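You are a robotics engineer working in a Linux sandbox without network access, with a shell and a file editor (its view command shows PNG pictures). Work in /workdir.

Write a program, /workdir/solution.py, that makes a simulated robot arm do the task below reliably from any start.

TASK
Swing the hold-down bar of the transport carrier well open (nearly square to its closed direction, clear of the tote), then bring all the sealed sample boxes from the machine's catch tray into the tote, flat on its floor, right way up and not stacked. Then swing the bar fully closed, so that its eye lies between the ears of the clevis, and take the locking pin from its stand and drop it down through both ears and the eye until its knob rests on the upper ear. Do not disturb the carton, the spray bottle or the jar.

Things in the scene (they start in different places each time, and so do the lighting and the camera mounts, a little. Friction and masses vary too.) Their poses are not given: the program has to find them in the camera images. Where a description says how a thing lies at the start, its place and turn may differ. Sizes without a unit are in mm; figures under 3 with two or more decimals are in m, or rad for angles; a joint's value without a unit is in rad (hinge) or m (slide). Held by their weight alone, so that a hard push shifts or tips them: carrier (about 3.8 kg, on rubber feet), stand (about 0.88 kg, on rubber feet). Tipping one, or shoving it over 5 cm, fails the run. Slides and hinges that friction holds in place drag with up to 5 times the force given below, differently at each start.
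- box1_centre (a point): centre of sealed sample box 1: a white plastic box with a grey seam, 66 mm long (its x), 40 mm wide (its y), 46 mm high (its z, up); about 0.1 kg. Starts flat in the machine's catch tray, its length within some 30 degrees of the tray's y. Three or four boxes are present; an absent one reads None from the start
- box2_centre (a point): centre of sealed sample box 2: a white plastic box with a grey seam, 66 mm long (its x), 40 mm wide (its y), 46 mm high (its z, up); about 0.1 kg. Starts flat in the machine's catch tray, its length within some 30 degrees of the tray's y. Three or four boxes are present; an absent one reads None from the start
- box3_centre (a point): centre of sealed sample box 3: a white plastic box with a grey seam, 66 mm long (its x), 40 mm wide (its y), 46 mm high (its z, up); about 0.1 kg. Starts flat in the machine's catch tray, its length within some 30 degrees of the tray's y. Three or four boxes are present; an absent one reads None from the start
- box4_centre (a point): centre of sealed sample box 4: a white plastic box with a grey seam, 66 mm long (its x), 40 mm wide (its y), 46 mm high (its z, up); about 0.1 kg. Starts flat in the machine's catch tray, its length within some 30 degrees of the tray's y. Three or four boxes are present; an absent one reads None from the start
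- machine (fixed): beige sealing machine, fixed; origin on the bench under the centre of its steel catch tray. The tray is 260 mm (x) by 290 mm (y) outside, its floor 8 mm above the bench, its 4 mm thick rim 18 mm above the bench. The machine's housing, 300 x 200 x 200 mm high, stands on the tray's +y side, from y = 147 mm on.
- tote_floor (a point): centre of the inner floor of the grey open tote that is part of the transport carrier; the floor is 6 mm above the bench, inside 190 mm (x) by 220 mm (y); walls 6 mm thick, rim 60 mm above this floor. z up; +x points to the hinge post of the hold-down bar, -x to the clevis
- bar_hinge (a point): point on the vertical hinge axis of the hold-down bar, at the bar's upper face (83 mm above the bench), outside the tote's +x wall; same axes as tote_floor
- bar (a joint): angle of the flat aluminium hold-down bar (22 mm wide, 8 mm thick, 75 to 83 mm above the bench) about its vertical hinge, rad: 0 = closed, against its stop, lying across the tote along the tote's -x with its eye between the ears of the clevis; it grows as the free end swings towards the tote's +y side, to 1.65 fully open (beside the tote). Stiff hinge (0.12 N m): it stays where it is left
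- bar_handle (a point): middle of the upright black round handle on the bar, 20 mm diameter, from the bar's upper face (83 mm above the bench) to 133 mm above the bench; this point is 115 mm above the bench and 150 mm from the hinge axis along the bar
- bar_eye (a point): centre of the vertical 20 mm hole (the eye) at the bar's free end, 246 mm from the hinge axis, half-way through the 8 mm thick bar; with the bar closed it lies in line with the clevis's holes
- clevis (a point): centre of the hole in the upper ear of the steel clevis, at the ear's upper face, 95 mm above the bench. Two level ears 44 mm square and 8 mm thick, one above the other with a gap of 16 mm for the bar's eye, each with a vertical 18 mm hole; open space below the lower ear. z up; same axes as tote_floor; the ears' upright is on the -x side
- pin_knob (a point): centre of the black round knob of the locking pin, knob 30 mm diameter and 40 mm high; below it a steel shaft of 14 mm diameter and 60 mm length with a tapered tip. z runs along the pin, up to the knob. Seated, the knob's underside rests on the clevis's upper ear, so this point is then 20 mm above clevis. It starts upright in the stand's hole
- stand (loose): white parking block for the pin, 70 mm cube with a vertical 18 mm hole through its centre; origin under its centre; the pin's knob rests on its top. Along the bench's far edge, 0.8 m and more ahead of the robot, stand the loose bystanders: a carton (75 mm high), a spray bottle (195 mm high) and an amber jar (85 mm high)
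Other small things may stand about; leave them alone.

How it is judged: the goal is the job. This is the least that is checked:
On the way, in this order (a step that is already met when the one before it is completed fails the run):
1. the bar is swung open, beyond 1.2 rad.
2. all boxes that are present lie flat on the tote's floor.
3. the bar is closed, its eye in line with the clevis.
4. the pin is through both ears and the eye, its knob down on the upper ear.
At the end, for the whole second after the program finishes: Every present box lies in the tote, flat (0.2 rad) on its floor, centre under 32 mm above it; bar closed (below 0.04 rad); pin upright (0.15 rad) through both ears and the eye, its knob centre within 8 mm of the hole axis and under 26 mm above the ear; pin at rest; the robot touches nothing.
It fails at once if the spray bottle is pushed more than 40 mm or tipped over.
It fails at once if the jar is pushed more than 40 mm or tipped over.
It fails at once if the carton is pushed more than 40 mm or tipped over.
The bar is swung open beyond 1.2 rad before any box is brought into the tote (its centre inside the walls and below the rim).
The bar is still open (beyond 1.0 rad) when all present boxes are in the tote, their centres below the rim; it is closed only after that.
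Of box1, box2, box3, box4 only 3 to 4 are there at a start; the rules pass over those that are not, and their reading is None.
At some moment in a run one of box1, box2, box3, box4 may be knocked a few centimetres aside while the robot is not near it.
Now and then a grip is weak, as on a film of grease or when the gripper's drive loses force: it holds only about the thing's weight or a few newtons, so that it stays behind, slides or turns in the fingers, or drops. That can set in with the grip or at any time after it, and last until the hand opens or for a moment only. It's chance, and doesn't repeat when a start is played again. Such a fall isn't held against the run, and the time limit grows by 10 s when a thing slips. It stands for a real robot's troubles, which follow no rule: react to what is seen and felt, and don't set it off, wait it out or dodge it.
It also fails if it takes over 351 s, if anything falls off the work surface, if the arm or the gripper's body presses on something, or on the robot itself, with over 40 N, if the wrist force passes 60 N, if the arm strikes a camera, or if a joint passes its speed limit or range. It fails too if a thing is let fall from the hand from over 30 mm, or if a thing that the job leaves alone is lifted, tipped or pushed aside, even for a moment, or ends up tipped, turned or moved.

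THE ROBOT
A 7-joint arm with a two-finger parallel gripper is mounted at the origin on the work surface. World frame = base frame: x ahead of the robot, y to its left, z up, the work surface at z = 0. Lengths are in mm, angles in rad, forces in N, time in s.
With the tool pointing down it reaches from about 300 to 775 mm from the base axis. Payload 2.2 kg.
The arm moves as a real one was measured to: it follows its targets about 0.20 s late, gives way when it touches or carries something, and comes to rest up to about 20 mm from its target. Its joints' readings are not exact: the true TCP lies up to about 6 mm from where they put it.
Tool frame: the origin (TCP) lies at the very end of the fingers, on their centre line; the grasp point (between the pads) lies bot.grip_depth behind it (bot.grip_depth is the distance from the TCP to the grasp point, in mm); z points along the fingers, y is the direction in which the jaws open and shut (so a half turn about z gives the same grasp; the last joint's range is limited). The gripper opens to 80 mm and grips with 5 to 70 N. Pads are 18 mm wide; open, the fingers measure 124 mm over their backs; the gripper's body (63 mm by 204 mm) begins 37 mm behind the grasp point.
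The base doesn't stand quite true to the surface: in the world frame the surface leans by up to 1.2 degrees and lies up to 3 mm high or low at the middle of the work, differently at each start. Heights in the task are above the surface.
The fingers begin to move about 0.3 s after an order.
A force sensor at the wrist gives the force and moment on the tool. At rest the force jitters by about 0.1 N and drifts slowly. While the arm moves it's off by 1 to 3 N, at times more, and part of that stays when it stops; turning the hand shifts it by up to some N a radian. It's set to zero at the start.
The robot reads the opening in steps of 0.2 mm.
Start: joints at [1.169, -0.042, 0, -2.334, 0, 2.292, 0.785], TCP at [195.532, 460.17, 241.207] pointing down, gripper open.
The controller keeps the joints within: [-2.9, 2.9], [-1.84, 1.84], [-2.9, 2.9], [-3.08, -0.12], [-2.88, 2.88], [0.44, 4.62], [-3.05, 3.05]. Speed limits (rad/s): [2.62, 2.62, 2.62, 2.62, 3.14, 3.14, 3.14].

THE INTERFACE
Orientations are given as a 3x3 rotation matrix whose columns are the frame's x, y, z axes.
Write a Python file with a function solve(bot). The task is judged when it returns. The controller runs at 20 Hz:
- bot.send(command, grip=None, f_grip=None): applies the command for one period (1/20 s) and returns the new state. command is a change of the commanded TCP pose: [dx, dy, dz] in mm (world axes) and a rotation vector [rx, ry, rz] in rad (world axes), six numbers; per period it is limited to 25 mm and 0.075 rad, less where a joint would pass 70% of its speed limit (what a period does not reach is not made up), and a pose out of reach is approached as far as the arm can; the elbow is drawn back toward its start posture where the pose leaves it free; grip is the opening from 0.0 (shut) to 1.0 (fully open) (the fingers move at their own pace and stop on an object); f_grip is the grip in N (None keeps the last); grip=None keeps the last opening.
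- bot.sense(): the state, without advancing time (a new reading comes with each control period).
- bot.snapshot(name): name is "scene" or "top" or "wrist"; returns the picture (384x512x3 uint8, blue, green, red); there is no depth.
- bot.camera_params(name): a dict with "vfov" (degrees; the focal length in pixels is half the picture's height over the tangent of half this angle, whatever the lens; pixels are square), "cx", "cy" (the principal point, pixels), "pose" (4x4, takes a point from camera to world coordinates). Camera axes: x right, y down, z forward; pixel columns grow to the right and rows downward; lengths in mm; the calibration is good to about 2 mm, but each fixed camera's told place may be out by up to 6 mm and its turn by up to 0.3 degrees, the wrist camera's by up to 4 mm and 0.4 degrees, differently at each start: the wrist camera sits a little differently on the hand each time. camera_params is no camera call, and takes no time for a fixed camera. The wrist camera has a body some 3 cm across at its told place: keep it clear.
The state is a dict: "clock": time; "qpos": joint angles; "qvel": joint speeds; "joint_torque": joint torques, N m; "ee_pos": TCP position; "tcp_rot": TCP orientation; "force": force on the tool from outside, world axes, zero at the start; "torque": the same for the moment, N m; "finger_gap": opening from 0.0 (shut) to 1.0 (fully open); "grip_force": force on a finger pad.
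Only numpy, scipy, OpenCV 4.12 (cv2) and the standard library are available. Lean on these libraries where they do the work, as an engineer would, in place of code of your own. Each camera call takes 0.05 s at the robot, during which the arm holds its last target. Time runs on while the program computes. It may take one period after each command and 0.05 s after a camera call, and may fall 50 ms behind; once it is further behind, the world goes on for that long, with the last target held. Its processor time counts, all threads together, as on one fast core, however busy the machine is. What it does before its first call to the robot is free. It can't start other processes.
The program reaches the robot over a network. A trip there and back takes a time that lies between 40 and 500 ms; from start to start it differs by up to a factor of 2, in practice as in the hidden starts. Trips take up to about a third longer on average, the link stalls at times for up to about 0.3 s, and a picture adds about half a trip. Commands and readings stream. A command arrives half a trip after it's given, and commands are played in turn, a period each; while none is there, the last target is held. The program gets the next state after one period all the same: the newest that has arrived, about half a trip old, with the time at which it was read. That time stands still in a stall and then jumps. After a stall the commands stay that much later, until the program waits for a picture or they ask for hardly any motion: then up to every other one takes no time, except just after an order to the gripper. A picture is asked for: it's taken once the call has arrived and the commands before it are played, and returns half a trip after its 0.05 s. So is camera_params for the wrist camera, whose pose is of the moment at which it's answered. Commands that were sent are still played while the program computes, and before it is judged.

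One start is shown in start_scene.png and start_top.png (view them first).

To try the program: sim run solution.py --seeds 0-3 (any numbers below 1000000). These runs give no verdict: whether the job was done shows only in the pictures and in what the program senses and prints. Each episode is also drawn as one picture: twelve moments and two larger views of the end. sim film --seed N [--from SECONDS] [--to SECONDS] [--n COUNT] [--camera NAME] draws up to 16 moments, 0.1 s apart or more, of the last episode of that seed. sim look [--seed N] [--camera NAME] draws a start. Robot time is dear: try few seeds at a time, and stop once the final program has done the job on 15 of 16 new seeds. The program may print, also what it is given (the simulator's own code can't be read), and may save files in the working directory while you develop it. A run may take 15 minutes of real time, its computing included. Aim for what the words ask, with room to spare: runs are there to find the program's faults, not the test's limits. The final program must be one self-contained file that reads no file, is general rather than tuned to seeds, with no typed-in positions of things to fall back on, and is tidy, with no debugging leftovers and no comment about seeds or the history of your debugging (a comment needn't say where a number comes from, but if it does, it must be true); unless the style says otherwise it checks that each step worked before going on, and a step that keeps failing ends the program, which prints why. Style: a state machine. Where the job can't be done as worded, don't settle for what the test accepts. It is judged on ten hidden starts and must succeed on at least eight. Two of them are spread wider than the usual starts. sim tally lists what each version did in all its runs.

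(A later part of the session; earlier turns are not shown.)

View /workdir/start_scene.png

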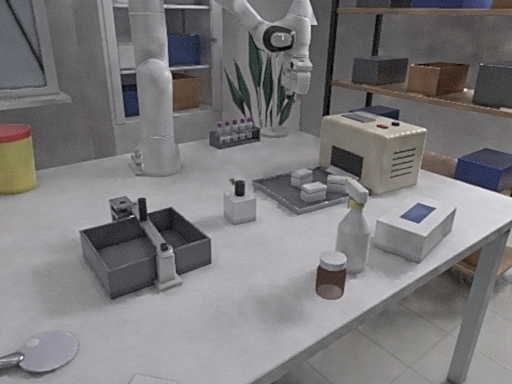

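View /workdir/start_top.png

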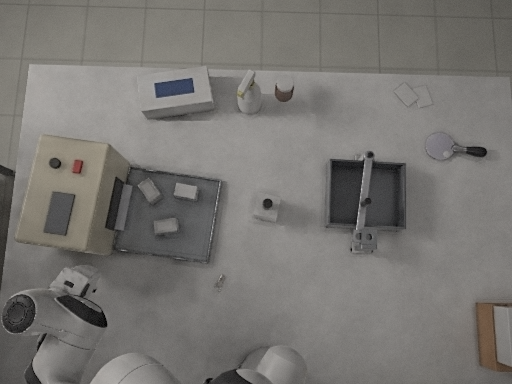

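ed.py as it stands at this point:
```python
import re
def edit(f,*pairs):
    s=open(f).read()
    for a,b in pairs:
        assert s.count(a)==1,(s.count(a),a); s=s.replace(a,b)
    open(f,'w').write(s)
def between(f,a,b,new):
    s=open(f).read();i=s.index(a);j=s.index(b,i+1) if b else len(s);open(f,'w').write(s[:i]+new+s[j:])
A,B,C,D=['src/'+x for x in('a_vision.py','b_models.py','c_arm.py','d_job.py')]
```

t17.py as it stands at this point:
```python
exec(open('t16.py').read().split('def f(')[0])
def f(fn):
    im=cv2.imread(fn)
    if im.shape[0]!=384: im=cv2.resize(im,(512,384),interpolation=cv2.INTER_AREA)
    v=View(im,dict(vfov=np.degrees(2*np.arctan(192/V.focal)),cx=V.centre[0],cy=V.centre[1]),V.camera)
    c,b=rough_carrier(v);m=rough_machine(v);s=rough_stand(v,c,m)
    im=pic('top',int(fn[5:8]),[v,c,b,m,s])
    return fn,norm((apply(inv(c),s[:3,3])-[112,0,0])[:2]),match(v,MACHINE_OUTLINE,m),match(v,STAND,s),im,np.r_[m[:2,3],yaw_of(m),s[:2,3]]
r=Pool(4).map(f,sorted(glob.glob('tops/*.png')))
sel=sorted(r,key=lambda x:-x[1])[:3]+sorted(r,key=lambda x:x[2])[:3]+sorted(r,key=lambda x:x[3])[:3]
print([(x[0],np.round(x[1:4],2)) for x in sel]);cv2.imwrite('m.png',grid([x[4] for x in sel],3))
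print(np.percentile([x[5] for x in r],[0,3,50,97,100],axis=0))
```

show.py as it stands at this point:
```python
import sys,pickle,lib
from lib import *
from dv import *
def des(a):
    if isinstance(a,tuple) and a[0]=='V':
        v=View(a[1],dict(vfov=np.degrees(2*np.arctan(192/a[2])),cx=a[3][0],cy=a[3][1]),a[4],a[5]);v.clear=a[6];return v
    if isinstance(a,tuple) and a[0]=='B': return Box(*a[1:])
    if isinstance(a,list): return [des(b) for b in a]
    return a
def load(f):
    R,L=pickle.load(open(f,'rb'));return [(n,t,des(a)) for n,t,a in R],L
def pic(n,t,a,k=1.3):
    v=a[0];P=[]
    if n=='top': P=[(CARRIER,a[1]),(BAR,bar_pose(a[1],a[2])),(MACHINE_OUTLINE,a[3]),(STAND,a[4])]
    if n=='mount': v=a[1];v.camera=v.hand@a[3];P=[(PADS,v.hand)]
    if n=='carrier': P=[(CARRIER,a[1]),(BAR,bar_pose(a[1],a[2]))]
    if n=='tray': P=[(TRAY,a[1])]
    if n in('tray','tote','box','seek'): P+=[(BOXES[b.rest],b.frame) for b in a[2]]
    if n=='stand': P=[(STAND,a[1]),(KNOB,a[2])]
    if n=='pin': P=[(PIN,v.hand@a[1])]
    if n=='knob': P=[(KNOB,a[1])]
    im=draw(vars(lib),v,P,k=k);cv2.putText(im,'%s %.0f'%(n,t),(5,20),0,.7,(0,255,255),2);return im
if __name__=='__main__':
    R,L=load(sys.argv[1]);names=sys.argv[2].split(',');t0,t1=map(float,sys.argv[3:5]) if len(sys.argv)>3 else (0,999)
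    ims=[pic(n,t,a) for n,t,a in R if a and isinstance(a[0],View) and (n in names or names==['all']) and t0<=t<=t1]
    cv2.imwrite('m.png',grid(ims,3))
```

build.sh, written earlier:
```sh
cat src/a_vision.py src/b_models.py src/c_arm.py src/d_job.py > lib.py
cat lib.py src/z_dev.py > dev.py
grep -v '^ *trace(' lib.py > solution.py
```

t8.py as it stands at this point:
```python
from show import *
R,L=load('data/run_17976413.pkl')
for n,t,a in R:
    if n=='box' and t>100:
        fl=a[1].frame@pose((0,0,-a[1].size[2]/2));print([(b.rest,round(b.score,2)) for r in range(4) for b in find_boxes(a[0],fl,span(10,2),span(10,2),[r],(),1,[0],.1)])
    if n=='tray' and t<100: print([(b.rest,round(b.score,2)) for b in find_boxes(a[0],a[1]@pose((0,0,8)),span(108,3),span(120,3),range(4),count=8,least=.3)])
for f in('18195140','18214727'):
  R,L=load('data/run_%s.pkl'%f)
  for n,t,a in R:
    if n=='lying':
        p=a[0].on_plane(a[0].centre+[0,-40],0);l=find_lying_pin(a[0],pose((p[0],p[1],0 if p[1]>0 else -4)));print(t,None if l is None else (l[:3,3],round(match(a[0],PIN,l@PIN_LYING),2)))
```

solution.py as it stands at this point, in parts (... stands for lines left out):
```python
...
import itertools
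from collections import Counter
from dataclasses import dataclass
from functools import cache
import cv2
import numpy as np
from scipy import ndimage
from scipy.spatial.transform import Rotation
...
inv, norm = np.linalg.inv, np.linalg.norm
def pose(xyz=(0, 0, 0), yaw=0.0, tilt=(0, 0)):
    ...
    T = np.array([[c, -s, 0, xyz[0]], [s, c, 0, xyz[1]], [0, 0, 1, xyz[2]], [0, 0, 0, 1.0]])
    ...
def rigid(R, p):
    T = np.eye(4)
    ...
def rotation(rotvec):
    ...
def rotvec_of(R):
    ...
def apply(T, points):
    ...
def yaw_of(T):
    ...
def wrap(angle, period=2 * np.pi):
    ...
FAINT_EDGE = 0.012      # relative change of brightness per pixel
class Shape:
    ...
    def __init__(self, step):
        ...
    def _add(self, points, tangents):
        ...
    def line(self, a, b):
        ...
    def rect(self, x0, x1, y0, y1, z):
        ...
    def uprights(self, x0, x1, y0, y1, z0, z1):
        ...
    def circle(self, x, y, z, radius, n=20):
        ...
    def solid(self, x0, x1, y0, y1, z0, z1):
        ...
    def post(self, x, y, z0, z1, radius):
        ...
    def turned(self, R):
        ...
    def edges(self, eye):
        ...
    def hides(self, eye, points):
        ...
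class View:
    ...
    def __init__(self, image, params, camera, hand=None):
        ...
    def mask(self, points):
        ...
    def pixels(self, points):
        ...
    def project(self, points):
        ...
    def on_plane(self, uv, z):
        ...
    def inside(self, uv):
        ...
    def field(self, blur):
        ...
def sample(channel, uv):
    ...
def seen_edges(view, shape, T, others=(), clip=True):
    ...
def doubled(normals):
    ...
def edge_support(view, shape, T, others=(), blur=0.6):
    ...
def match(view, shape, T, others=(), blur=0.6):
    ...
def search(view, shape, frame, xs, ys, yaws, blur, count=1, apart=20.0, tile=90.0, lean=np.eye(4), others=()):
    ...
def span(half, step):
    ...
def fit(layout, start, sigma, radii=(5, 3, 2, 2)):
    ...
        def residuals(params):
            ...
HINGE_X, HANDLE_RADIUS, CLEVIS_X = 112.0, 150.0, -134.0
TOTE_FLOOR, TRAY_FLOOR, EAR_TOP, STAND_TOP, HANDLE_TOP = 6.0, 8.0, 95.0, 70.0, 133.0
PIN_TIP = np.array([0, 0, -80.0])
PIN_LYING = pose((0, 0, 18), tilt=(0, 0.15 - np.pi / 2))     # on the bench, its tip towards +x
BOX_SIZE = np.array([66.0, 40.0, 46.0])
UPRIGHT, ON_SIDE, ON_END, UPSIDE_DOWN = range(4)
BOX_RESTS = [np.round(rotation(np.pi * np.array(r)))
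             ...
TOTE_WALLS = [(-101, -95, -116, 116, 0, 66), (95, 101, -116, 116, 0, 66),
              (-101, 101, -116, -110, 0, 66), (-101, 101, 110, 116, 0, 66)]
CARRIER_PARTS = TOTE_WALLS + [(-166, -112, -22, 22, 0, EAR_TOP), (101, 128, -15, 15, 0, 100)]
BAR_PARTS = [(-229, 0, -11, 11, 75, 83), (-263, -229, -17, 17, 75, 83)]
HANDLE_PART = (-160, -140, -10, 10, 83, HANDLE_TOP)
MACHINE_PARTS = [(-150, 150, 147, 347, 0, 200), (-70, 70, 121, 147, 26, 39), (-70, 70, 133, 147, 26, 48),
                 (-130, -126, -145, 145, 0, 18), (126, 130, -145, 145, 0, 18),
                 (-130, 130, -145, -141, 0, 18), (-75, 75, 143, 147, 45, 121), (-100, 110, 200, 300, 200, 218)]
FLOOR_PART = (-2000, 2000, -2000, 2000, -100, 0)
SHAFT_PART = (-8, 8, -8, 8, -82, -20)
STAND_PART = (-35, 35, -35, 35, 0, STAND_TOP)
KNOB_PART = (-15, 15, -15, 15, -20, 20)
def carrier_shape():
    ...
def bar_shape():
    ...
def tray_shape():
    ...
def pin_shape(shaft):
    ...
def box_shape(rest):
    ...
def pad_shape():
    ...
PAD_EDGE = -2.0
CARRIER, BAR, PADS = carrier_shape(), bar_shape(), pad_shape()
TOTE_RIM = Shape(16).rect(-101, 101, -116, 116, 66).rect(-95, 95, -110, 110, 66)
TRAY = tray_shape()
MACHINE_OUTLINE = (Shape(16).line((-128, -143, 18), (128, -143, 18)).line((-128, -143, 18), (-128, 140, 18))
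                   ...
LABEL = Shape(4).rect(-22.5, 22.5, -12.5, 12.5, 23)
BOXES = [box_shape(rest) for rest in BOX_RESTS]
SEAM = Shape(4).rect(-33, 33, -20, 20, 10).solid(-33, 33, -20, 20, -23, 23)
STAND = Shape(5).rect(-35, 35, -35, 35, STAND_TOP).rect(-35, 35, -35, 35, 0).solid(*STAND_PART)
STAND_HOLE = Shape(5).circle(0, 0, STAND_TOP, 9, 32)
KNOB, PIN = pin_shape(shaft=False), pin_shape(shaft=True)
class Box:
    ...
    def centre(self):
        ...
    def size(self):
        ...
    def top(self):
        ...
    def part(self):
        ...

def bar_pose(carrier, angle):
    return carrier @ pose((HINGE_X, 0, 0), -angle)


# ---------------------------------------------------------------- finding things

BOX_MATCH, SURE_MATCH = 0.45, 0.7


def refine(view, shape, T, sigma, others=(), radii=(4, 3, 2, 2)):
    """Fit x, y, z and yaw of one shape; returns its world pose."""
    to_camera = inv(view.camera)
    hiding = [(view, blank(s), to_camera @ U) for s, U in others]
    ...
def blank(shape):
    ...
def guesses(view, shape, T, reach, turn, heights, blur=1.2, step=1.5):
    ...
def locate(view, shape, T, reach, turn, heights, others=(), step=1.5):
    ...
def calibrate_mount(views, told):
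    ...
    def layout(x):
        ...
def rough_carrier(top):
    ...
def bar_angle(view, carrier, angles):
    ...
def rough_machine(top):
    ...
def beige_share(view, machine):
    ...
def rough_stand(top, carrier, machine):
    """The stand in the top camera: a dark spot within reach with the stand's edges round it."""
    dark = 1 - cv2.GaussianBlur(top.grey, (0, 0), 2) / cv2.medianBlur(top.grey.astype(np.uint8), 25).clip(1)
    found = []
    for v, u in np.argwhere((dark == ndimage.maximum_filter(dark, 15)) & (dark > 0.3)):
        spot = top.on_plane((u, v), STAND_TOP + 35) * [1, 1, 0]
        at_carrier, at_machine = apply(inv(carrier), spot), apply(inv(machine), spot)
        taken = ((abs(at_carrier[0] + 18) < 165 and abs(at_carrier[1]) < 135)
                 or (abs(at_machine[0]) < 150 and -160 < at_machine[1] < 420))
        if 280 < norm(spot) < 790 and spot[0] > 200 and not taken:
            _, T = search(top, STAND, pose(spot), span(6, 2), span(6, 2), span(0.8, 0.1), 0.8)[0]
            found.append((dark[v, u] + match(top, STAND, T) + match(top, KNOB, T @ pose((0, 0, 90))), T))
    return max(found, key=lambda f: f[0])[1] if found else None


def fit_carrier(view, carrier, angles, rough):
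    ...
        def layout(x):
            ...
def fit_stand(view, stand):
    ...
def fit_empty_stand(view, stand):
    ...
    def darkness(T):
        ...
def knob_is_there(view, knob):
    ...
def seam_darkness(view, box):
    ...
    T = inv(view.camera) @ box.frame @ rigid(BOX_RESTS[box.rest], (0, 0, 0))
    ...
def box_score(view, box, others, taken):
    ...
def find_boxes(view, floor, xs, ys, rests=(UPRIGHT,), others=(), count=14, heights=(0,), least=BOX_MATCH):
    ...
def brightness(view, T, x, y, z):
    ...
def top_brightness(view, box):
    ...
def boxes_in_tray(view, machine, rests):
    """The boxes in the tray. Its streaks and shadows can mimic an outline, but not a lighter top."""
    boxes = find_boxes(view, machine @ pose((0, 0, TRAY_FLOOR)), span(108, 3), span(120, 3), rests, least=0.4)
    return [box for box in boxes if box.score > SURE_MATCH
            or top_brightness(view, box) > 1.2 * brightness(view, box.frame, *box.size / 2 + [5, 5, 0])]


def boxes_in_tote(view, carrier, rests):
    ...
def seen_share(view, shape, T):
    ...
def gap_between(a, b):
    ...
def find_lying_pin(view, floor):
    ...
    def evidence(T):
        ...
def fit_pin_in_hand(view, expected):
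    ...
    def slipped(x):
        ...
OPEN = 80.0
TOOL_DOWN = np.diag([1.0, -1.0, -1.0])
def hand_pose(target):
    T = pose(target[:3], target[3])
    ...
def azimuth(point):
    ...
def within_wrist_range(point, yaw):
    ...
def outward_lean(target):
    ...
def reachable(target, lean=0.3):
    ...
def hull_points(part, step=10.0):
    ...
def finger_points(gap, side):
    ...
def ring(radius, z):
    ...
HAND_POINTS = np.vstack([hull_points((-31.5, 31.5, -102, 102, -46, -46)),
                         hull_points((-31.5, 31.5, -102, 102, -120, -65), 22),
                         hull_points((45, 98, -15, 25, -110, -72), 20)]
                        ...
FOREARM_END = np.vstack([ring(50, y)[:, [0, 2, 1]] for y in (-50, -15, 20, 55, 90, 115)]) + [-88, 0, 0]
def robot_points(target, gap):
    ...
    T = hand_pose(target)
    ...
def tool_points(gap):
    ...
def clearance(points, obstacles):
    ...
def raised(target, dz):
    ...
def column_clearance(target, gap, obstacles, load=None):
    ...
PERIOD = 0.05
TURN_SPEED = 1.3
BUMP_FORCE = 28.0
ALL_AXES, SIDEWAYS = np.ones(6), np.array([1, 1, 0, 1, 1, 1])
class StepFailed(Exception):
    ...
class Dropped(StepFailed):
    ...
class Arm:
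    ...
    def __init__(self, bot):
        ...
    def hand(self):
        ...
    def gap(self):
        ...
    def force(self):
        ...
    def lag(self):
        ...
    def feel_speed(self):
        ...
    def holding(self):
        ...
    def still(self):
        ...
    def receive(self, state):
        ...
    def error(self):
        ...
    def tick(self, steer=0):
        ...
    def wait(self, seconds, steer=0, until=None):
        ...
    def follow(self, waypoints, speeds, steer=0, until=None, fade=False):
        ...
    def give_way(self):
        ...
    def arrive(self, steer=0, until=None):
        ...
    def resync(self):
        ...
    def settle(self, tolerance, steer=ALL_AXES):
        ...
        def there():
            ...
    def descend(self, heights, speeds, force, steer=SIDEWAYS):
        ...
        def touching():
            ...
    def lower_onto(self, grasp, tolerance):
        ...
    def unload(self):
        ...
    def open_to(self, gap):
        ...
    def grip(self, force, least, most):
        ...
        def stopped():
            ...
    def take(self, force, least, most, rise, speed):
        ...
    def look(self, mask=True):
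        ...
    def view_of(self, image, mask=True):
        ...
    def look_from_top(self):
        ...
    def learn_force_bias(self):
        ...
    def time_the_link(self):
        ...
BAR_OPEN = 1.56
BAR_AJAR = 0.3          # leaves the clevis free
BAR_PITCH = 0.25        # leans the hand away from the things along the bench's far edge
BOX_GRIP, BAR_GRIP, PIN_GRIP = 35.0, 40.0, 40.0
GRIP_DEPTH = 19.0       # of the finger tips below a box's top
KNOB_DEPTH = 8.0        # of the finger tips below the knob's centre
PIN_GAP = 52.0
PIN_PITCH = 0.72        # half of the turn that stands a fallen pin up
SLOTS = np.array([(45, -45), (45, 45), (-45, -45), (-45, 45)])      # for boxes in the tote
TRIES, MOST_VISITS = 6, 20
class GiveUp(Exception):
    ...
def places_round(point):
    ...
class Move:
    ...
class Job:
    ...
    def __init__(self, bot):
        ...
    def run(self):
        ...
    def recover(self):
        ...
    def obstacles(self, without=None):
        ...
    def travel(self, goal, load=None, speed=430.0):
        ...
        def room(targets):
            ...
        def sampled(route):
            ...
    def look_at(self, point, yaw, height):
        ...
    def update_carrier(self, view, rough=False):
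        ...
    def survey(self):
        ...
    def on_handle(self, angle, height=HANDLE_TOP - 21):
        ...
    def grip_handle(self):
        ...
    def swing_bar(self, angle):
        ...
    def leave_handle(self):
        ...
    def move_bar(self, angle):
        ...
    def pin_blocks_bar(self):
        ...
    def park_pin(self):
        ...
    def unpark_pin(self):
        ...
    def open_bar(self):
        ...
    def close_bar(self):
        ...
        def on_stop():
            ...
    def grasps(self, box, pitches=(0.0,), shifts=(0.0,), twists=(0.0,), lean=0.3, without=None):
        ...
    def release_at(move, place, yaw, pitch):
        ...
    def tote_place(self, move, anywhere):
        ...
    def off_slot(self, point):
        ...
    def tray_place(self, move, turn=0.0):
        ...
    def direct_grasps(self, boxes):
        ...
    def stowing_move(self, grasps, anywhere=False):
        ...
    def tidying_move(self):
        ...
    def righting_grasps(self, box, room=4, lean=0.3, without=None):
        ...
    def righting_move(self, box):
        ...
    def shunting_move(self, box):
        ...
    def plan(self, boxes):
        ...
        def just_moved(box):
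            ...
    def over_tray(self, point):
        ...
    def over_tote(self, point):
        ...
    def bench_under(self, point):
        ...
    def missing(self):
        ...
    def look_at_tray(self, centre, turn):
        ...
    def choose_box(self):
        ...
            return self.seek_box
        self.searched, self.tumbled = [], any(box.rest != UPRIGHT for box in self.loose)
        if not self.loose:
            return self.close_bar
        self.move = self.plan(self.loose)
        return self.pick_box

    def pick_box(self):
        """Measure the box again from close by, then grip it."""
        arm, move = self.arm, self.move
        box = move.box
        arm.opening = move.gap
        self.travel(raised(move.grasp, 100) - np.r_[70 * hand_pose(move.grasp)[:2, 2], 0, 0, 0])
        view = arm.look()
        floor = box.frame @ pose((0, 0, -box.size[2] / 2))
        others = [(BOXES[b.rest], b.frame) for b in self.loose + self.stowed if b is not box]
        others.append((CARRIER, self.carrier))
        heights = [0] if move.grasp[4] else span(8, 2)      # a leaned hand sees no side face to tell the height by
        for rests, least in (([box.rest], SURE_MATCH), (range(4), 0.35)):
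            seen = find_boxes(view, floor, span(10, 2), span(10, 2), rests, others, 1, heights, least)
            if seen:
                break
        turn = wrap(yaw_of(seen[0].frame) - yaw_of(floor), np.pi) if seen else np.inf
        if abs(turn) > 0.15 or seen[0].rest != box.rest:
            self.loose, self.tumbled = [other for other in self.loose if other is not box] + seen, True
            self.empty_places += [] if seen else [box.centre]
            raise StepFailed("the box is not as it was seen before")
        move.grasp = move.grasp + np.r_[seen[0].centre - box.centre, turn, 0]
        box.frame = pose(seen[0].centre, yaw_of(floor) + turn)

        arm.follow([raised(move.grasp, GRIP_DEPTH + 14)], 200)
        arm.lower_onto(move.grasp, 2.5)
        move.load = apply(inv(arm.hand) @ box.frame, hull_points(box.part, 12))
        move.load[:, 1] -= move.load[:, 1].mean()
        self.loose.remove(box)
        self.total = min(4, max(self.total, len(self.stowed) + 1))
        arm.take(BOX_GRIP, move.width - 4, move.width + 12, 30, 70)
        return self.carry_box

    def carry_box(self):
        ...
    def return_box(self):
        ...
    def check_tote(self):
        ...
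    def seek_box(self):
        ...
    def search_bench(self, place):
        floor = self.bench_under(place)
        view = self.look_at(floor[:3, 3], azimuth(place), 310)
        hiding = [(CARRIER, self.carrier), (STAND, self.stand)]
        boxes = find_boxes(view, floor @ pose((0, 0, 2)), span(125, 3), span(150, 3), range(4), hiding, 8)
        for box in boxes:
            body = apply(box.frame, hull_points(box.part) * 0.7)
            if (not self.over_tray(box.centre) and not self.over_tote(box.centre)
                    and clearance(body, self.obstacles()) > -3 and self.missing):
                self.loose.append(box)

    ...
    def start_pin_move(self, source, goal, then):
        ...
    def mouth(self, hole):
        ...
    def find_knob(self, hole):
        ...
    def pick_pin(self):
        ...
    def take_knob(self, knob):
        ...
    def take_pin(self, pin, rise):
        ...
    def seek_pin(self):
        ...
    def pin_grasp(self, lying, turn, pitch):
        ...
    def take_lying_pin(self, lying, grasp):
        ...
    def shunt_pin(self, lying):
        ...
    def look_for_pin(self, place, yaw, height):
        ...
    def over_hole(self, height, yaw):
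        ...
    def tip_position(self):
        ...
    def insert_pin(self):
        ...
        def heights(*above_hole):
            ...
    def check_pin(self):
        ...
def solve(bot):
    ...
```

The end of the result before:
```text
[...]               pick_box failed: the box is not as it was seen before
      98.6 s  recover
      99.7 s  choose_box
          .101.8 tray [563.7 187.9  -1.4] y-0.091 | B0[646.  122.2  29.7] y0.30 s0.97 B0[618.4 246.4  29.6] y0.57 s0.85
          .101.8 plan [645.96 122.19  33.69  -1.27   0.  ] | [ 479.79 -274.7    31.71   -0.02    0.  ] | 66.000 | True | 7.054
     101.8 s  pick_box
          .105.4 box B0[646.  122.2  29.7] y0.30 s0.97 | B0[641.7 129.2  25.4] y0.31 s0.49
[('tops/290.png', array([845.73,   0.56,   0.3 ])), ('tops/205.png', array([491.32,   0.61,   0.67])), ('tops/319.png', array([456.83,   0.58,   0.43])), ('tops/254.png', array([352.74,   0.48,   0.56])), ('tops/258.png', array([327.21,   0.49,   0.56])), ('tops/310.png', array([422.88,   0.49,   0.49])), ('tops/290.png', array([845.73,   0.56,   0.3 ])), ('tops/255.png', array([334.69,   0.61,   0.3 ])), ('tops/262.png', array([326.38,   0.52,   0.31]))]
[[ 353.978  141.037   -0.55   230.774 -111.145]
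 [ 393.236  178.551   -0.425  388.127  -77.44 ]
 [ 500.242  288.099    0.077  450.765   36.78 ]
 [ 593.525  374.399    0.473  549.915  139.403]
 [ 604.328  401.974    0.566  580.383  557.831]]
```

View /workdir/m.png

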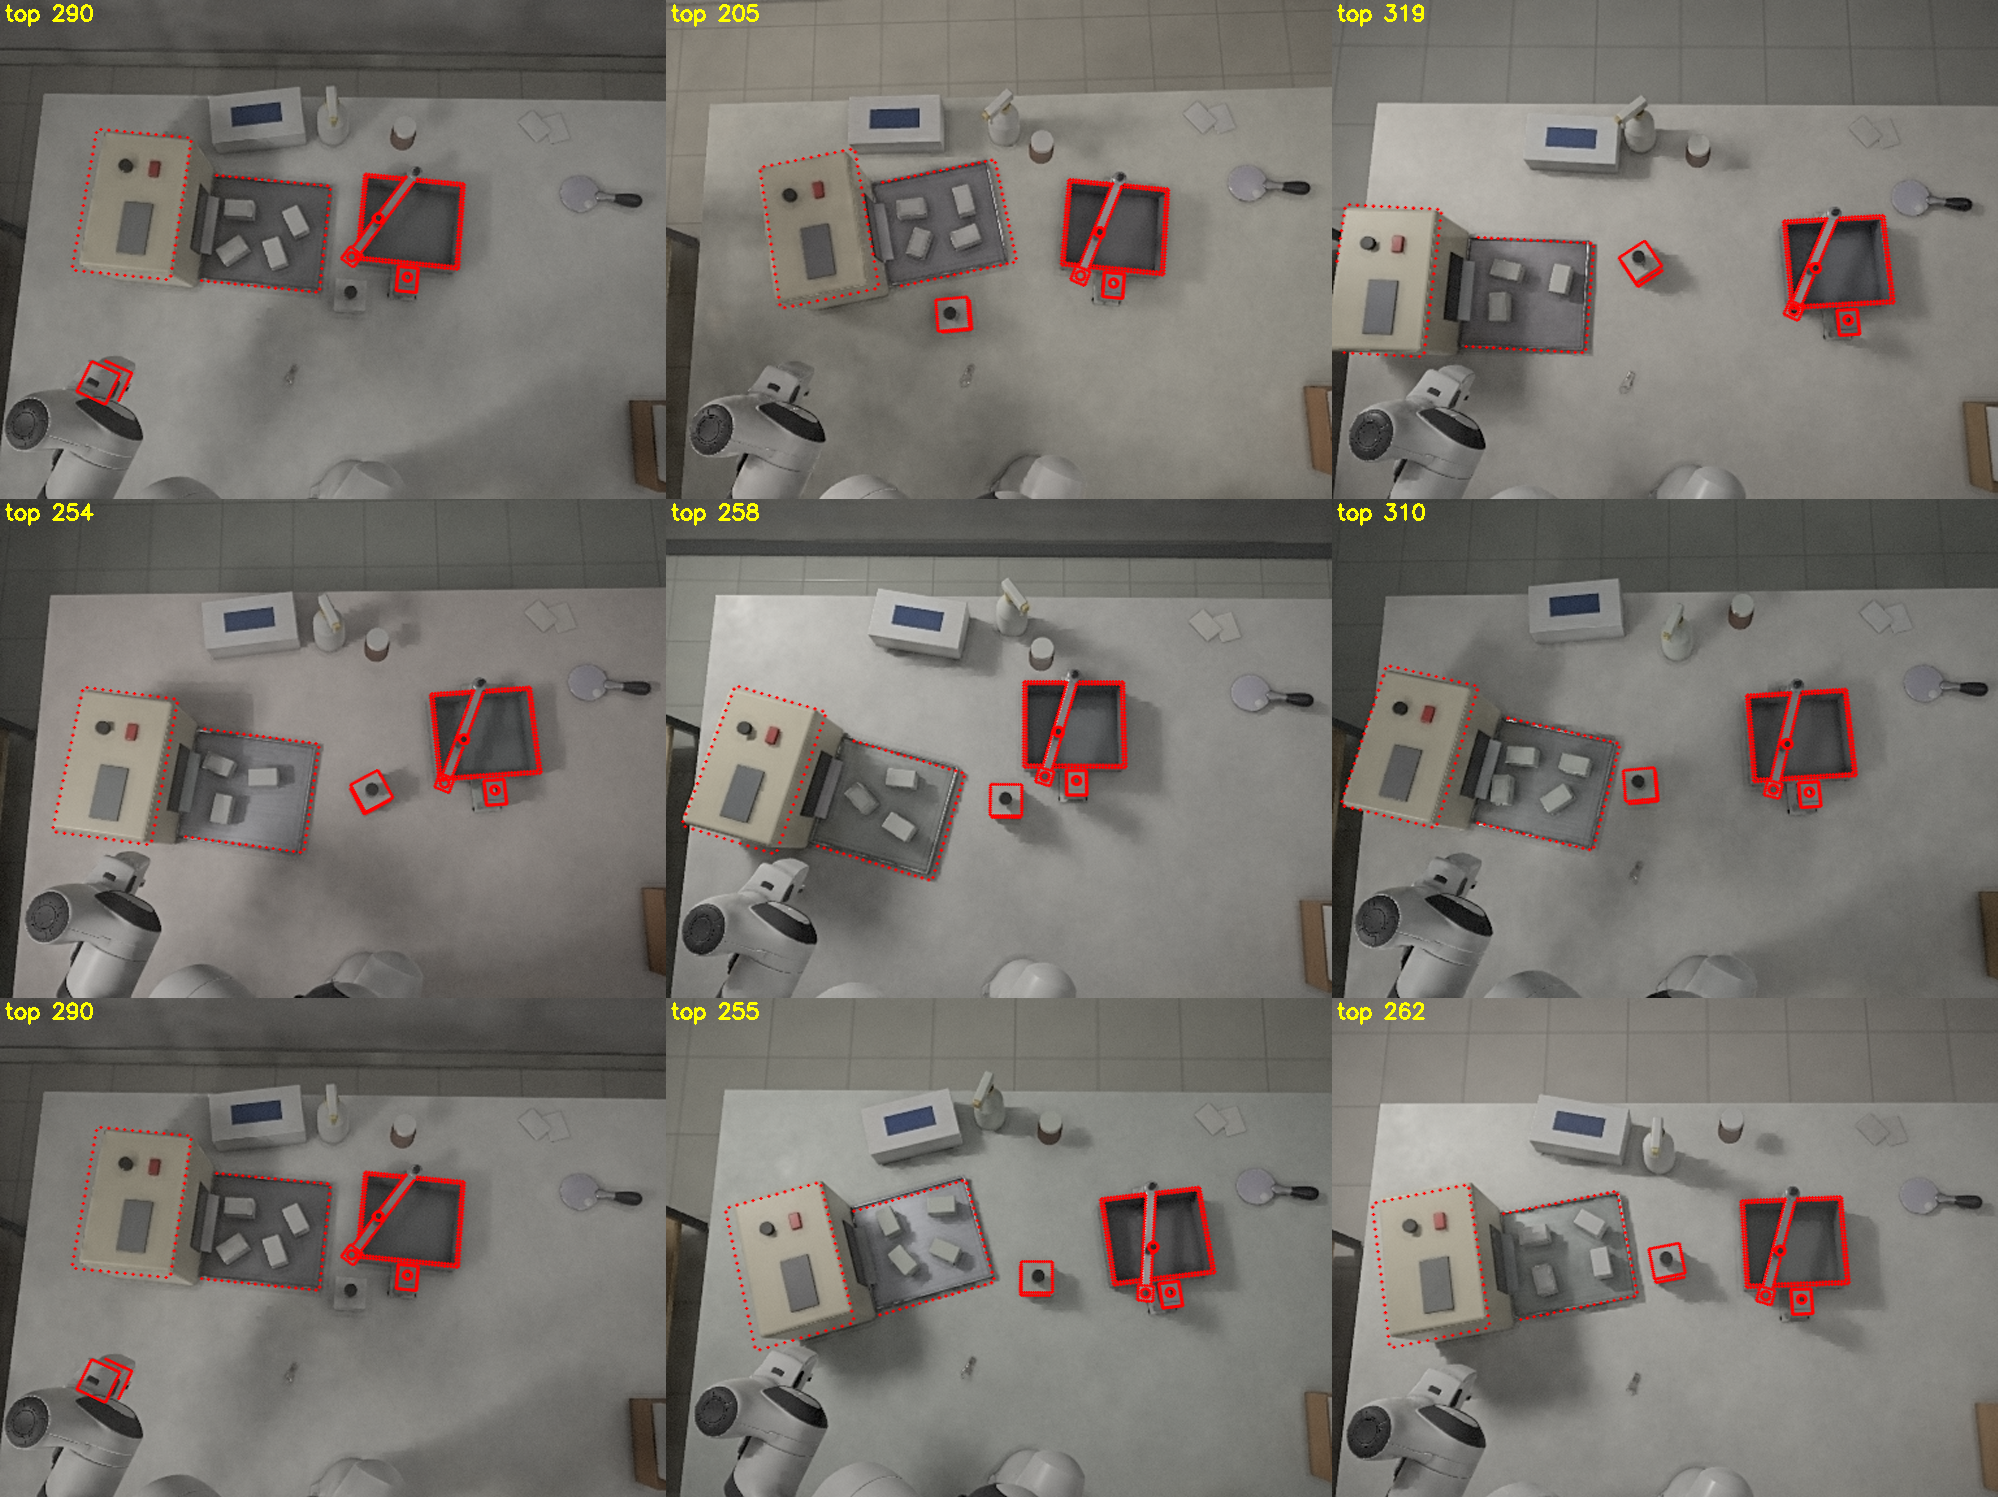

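```bash
cd /workdir && cat > e22.py <<'E'
from ed import *
edit(B,('''        at_carrier, at_machine = apply(inv(carrier), spot), apply(inv(machine), spot)
        taken = ((abs(at_carrier[0] + 18) < 165 and abs(at_carrier[1]) < 135)
                 or (abs(at_machine[0]) < 150 and -160 < at_machine[1] < 420))
        if 280 < norm(spot) < 790 and spot[0] > 200 and not taken:
''','''        if 280 < norm(spot) < 790 and spot[0] > 200 and clearance(spot[None], taken) > 20:
'''),('''    found = []
    for v, u in np.argwhere''','''    taken = [(carrier, (-101, 128, -116, 116, -50, 50)), (carrier, (-166, -101, -22, 22, -50, 50)),
             (machine, (-130, 130, -145, 400, -50, 50))]
    found = []
    for v, u in np.argwhere'''))
E
python e22.py; sh build.sh; python t17.py; python - <<'E'
from show import *
ims=[]
for f,a0,a1 in(('23224556',97,106),('22010380',64,66)):
    R,L=load('data/run_%s.pkl'%f)
    for n,t,a in R:
        if n=='box' and a0<t<a1: ims+=[pic(n,t,a),draw(vars(lib),a[0],[(BOXES[0],a[1].frame)],k=1.3)]
cv2.imwrite('m.png',grid(ims[0::2]+ims[1::2],3))
E
```

View /workdir/m.png

```text
[('tops/205.png', array([491.32,   0.61,   0.67])), ('tops/319.png', array([456.83,   0.58,   0.43])), ('tops/206.png', array([452.91,   0.59,   0.64])), ('tops/254.png', array([352.74,   0.48,   0.56])), ('tops/258.png', array([327.21,   0.49,   0.56])), ('tops/310.png', array([422.88,   0.49,   0.49])), ('tops/255.png', array([334.69,   0.61,   0.3 ])), ('tops/262.png', array([326.38,   0.52,   0.31])), ('tops/202.png', array([349.18,   0.57,   0.33]))]
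[[ 353.978  141.037   -0.55   383.05  -111.145]
 [ 393.236  178.551   -0.425  395.708  -77.44 ]
 [ 500.242  288.099    0.077  450.765   32.509]
 [ 593.525  374.399    0.473  549.915  135.933]
 [ 604.328  401.974    0.566  580.383  150.585]]
```

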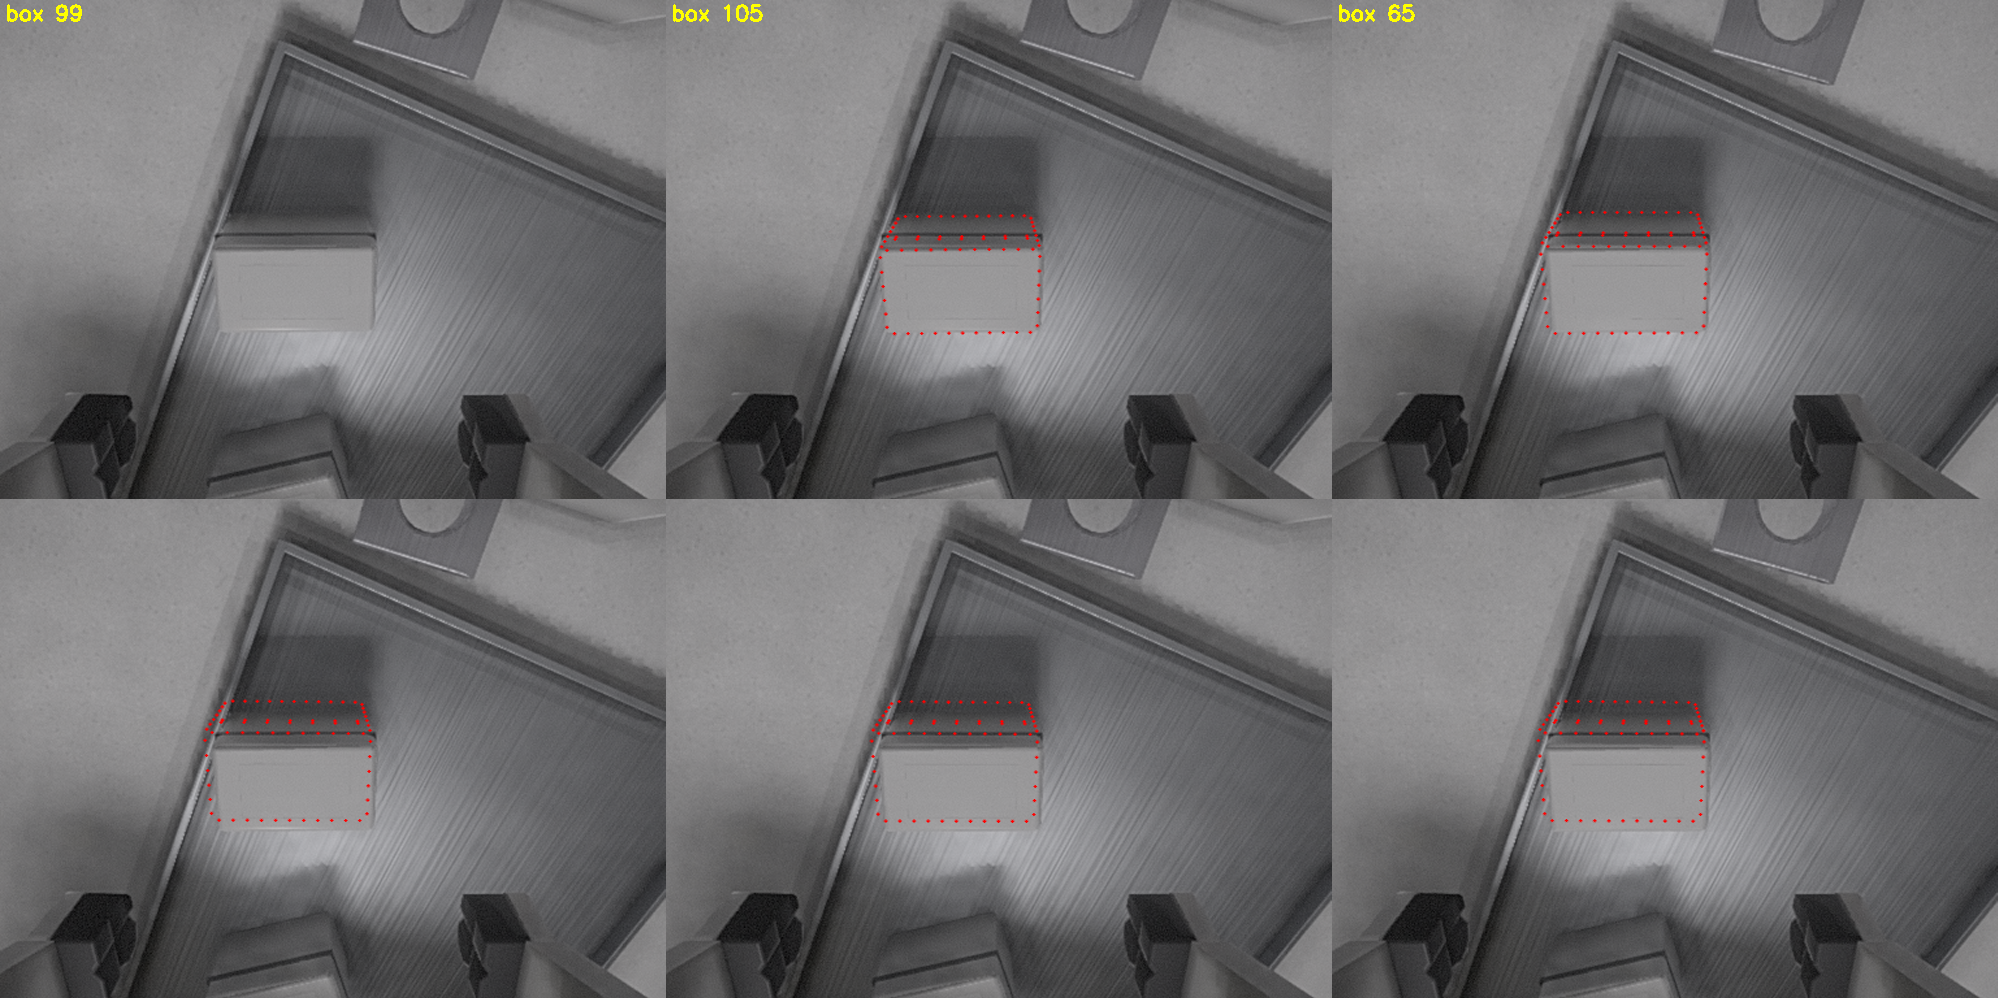

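```bash
cd /workdir && cat > e23.py <<'E'
from ed import *
s=open(D).read()
i=s.index('    def pick_box');j=s.index('        if abs(turn) > 0.15')
s=s[:i]+'''    def look_closely(self, move):
        """What the box of a move looks like from just above its grasp: a list of one box, or of none."""
        box = move.box
        floor = box.frame @ pose((0, 0, -box.size[2] / 2))
        others = [(BOXES[b.rest], b.frame) for b in self.loose + self.stowed if b is not box]
        others.append((CARRIER, self.carrier))
        heights = [0] if move.grasp[4] else span(8, 2)      # a leaned hand sees no side face to tell the height by
        for above in (100, 190):        # glare can hide an edge from one viewpoint
            self.travel(raised(move.grasp, above) - np.r_[70 * hand_pose(move.grasp)[:2, 2], 0, 0, 0])
            view = self.arm.look()
            for rests, least in (([box.rest], SURE_MATCH), (range(4), BOX_MATCH)):
                seen = find_boxes(view, floor, span(10, 2), span(10, 2), rests, others, 1, heights, least)
                if seen:
                    trace("box", view, box, seen)
                    return seen
        return []

    def pick_box(self):
        """Measure the box again from close by, then grip it."""
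        arm, move, box = self.arm, self.move, self.move.box
        arm.opening = move.gap
        seen = self.look_closely(move)
        turn = wrap(yaw_of(seen[0].frame) - yaw_of(box.frame), np.pi) if seen else np.inf
'''+s[j:]
s=s.replace("pose(seen[0].centre, yaw_of(floor) + turn)","pose(seen[0].centre, yaw_of(box.frame) + turn)")
open(D,'w').write(s)
edit(B,("BOX_MATCH, SURE_MATCH = 0.45, 0.7","BOX_MATCH, SURE_MATCH = 0.4, 0.7"),("rests, least=0.4)","rests)"))
edit(D,("        for box in boxes:\n            body =","        for box in boxes:\n            body ="),("range(4), hiding, 8)","range(4), hiding, 8,\n                           least=0.5)"))
E
python e23.py; sh build.sh; awk 'length>119' solution.py; sim run solution.py --seeds 400-403 > out.txt; grep -v ' s  \(cho\|pick_b\|carry\|check_t\)' out.txt | cut -c1-200
```

```text
seed 400: ran (157.87 s, 6.19 s of it while the program computed)
  peaks (forces smoothed over 0.04 s; joint_speed as a share of its limit): {'wrist_N': 9.79, 'joint_speed': 0.62}
  printed:
       0.1 s  survey
       7.1 s  open_bar
     114.9 s  close_bar
     131.0 s  pick_pin
     141.2 s  insert_pin
     154.9 s  check_pin
    Done after 156 s.
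seed 401: ran (151.32 s, 6.74 s of it while the program computed)
  peaks (forces smoothed over 0.04 s; joint_speed as a share of its limit): {'wrist_N': 13.75, 'joint_speed': 0.58}
  printed:
       0.1 s  survey
       6.7 s  open_bar
     108.6 s  close_bar
     123.7 s  pick_pin
     135.0 s  insert_pin
     148.4 s  check_pin
    Done after 150 s.
seed 402: ran (171.47 s, 6.52 s of it while the program computed)
  peaks (forces smoothed over 0.04 s; joint_speed as a share of its limit): {'wrist_N': 11.18, 'joint_speed': 0.6}
  printed:
       0.1 s  survey
       7.3 s  open_bar
     126.9 s  close_bar
     141.4 s  pick_pin
     153.3 s  insert_pin
     168.4 s  check_pin
    Done after 170 s.
seed 403: ran (130.44 s, 5.86 s of it while the program computed)
  peaks (forces smoothed over 0.04 s; joint_speed as a share of its limit): {'wrist_N': 12.24, 'joint_speed': 0.64}
  printed:
       0.1 s  survey
       6.4 s  open_bar
      89.0 s  close_bar
     104.5 s  pick_pin
     114.3 s  insert_pin
     127.5 s  check_pin
    Done after 129 s.
seed 400 drawn, picture: /workdir/pics/film_34_400.png
seed 401 drawn, picture: /workdir/pics/film_34_401.png
seed 402 drawn, picture: /workdir/pics/film_34_402.png
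seed 403 drawn, picture: /workdir/pics/film_34_403.png
4 run
```

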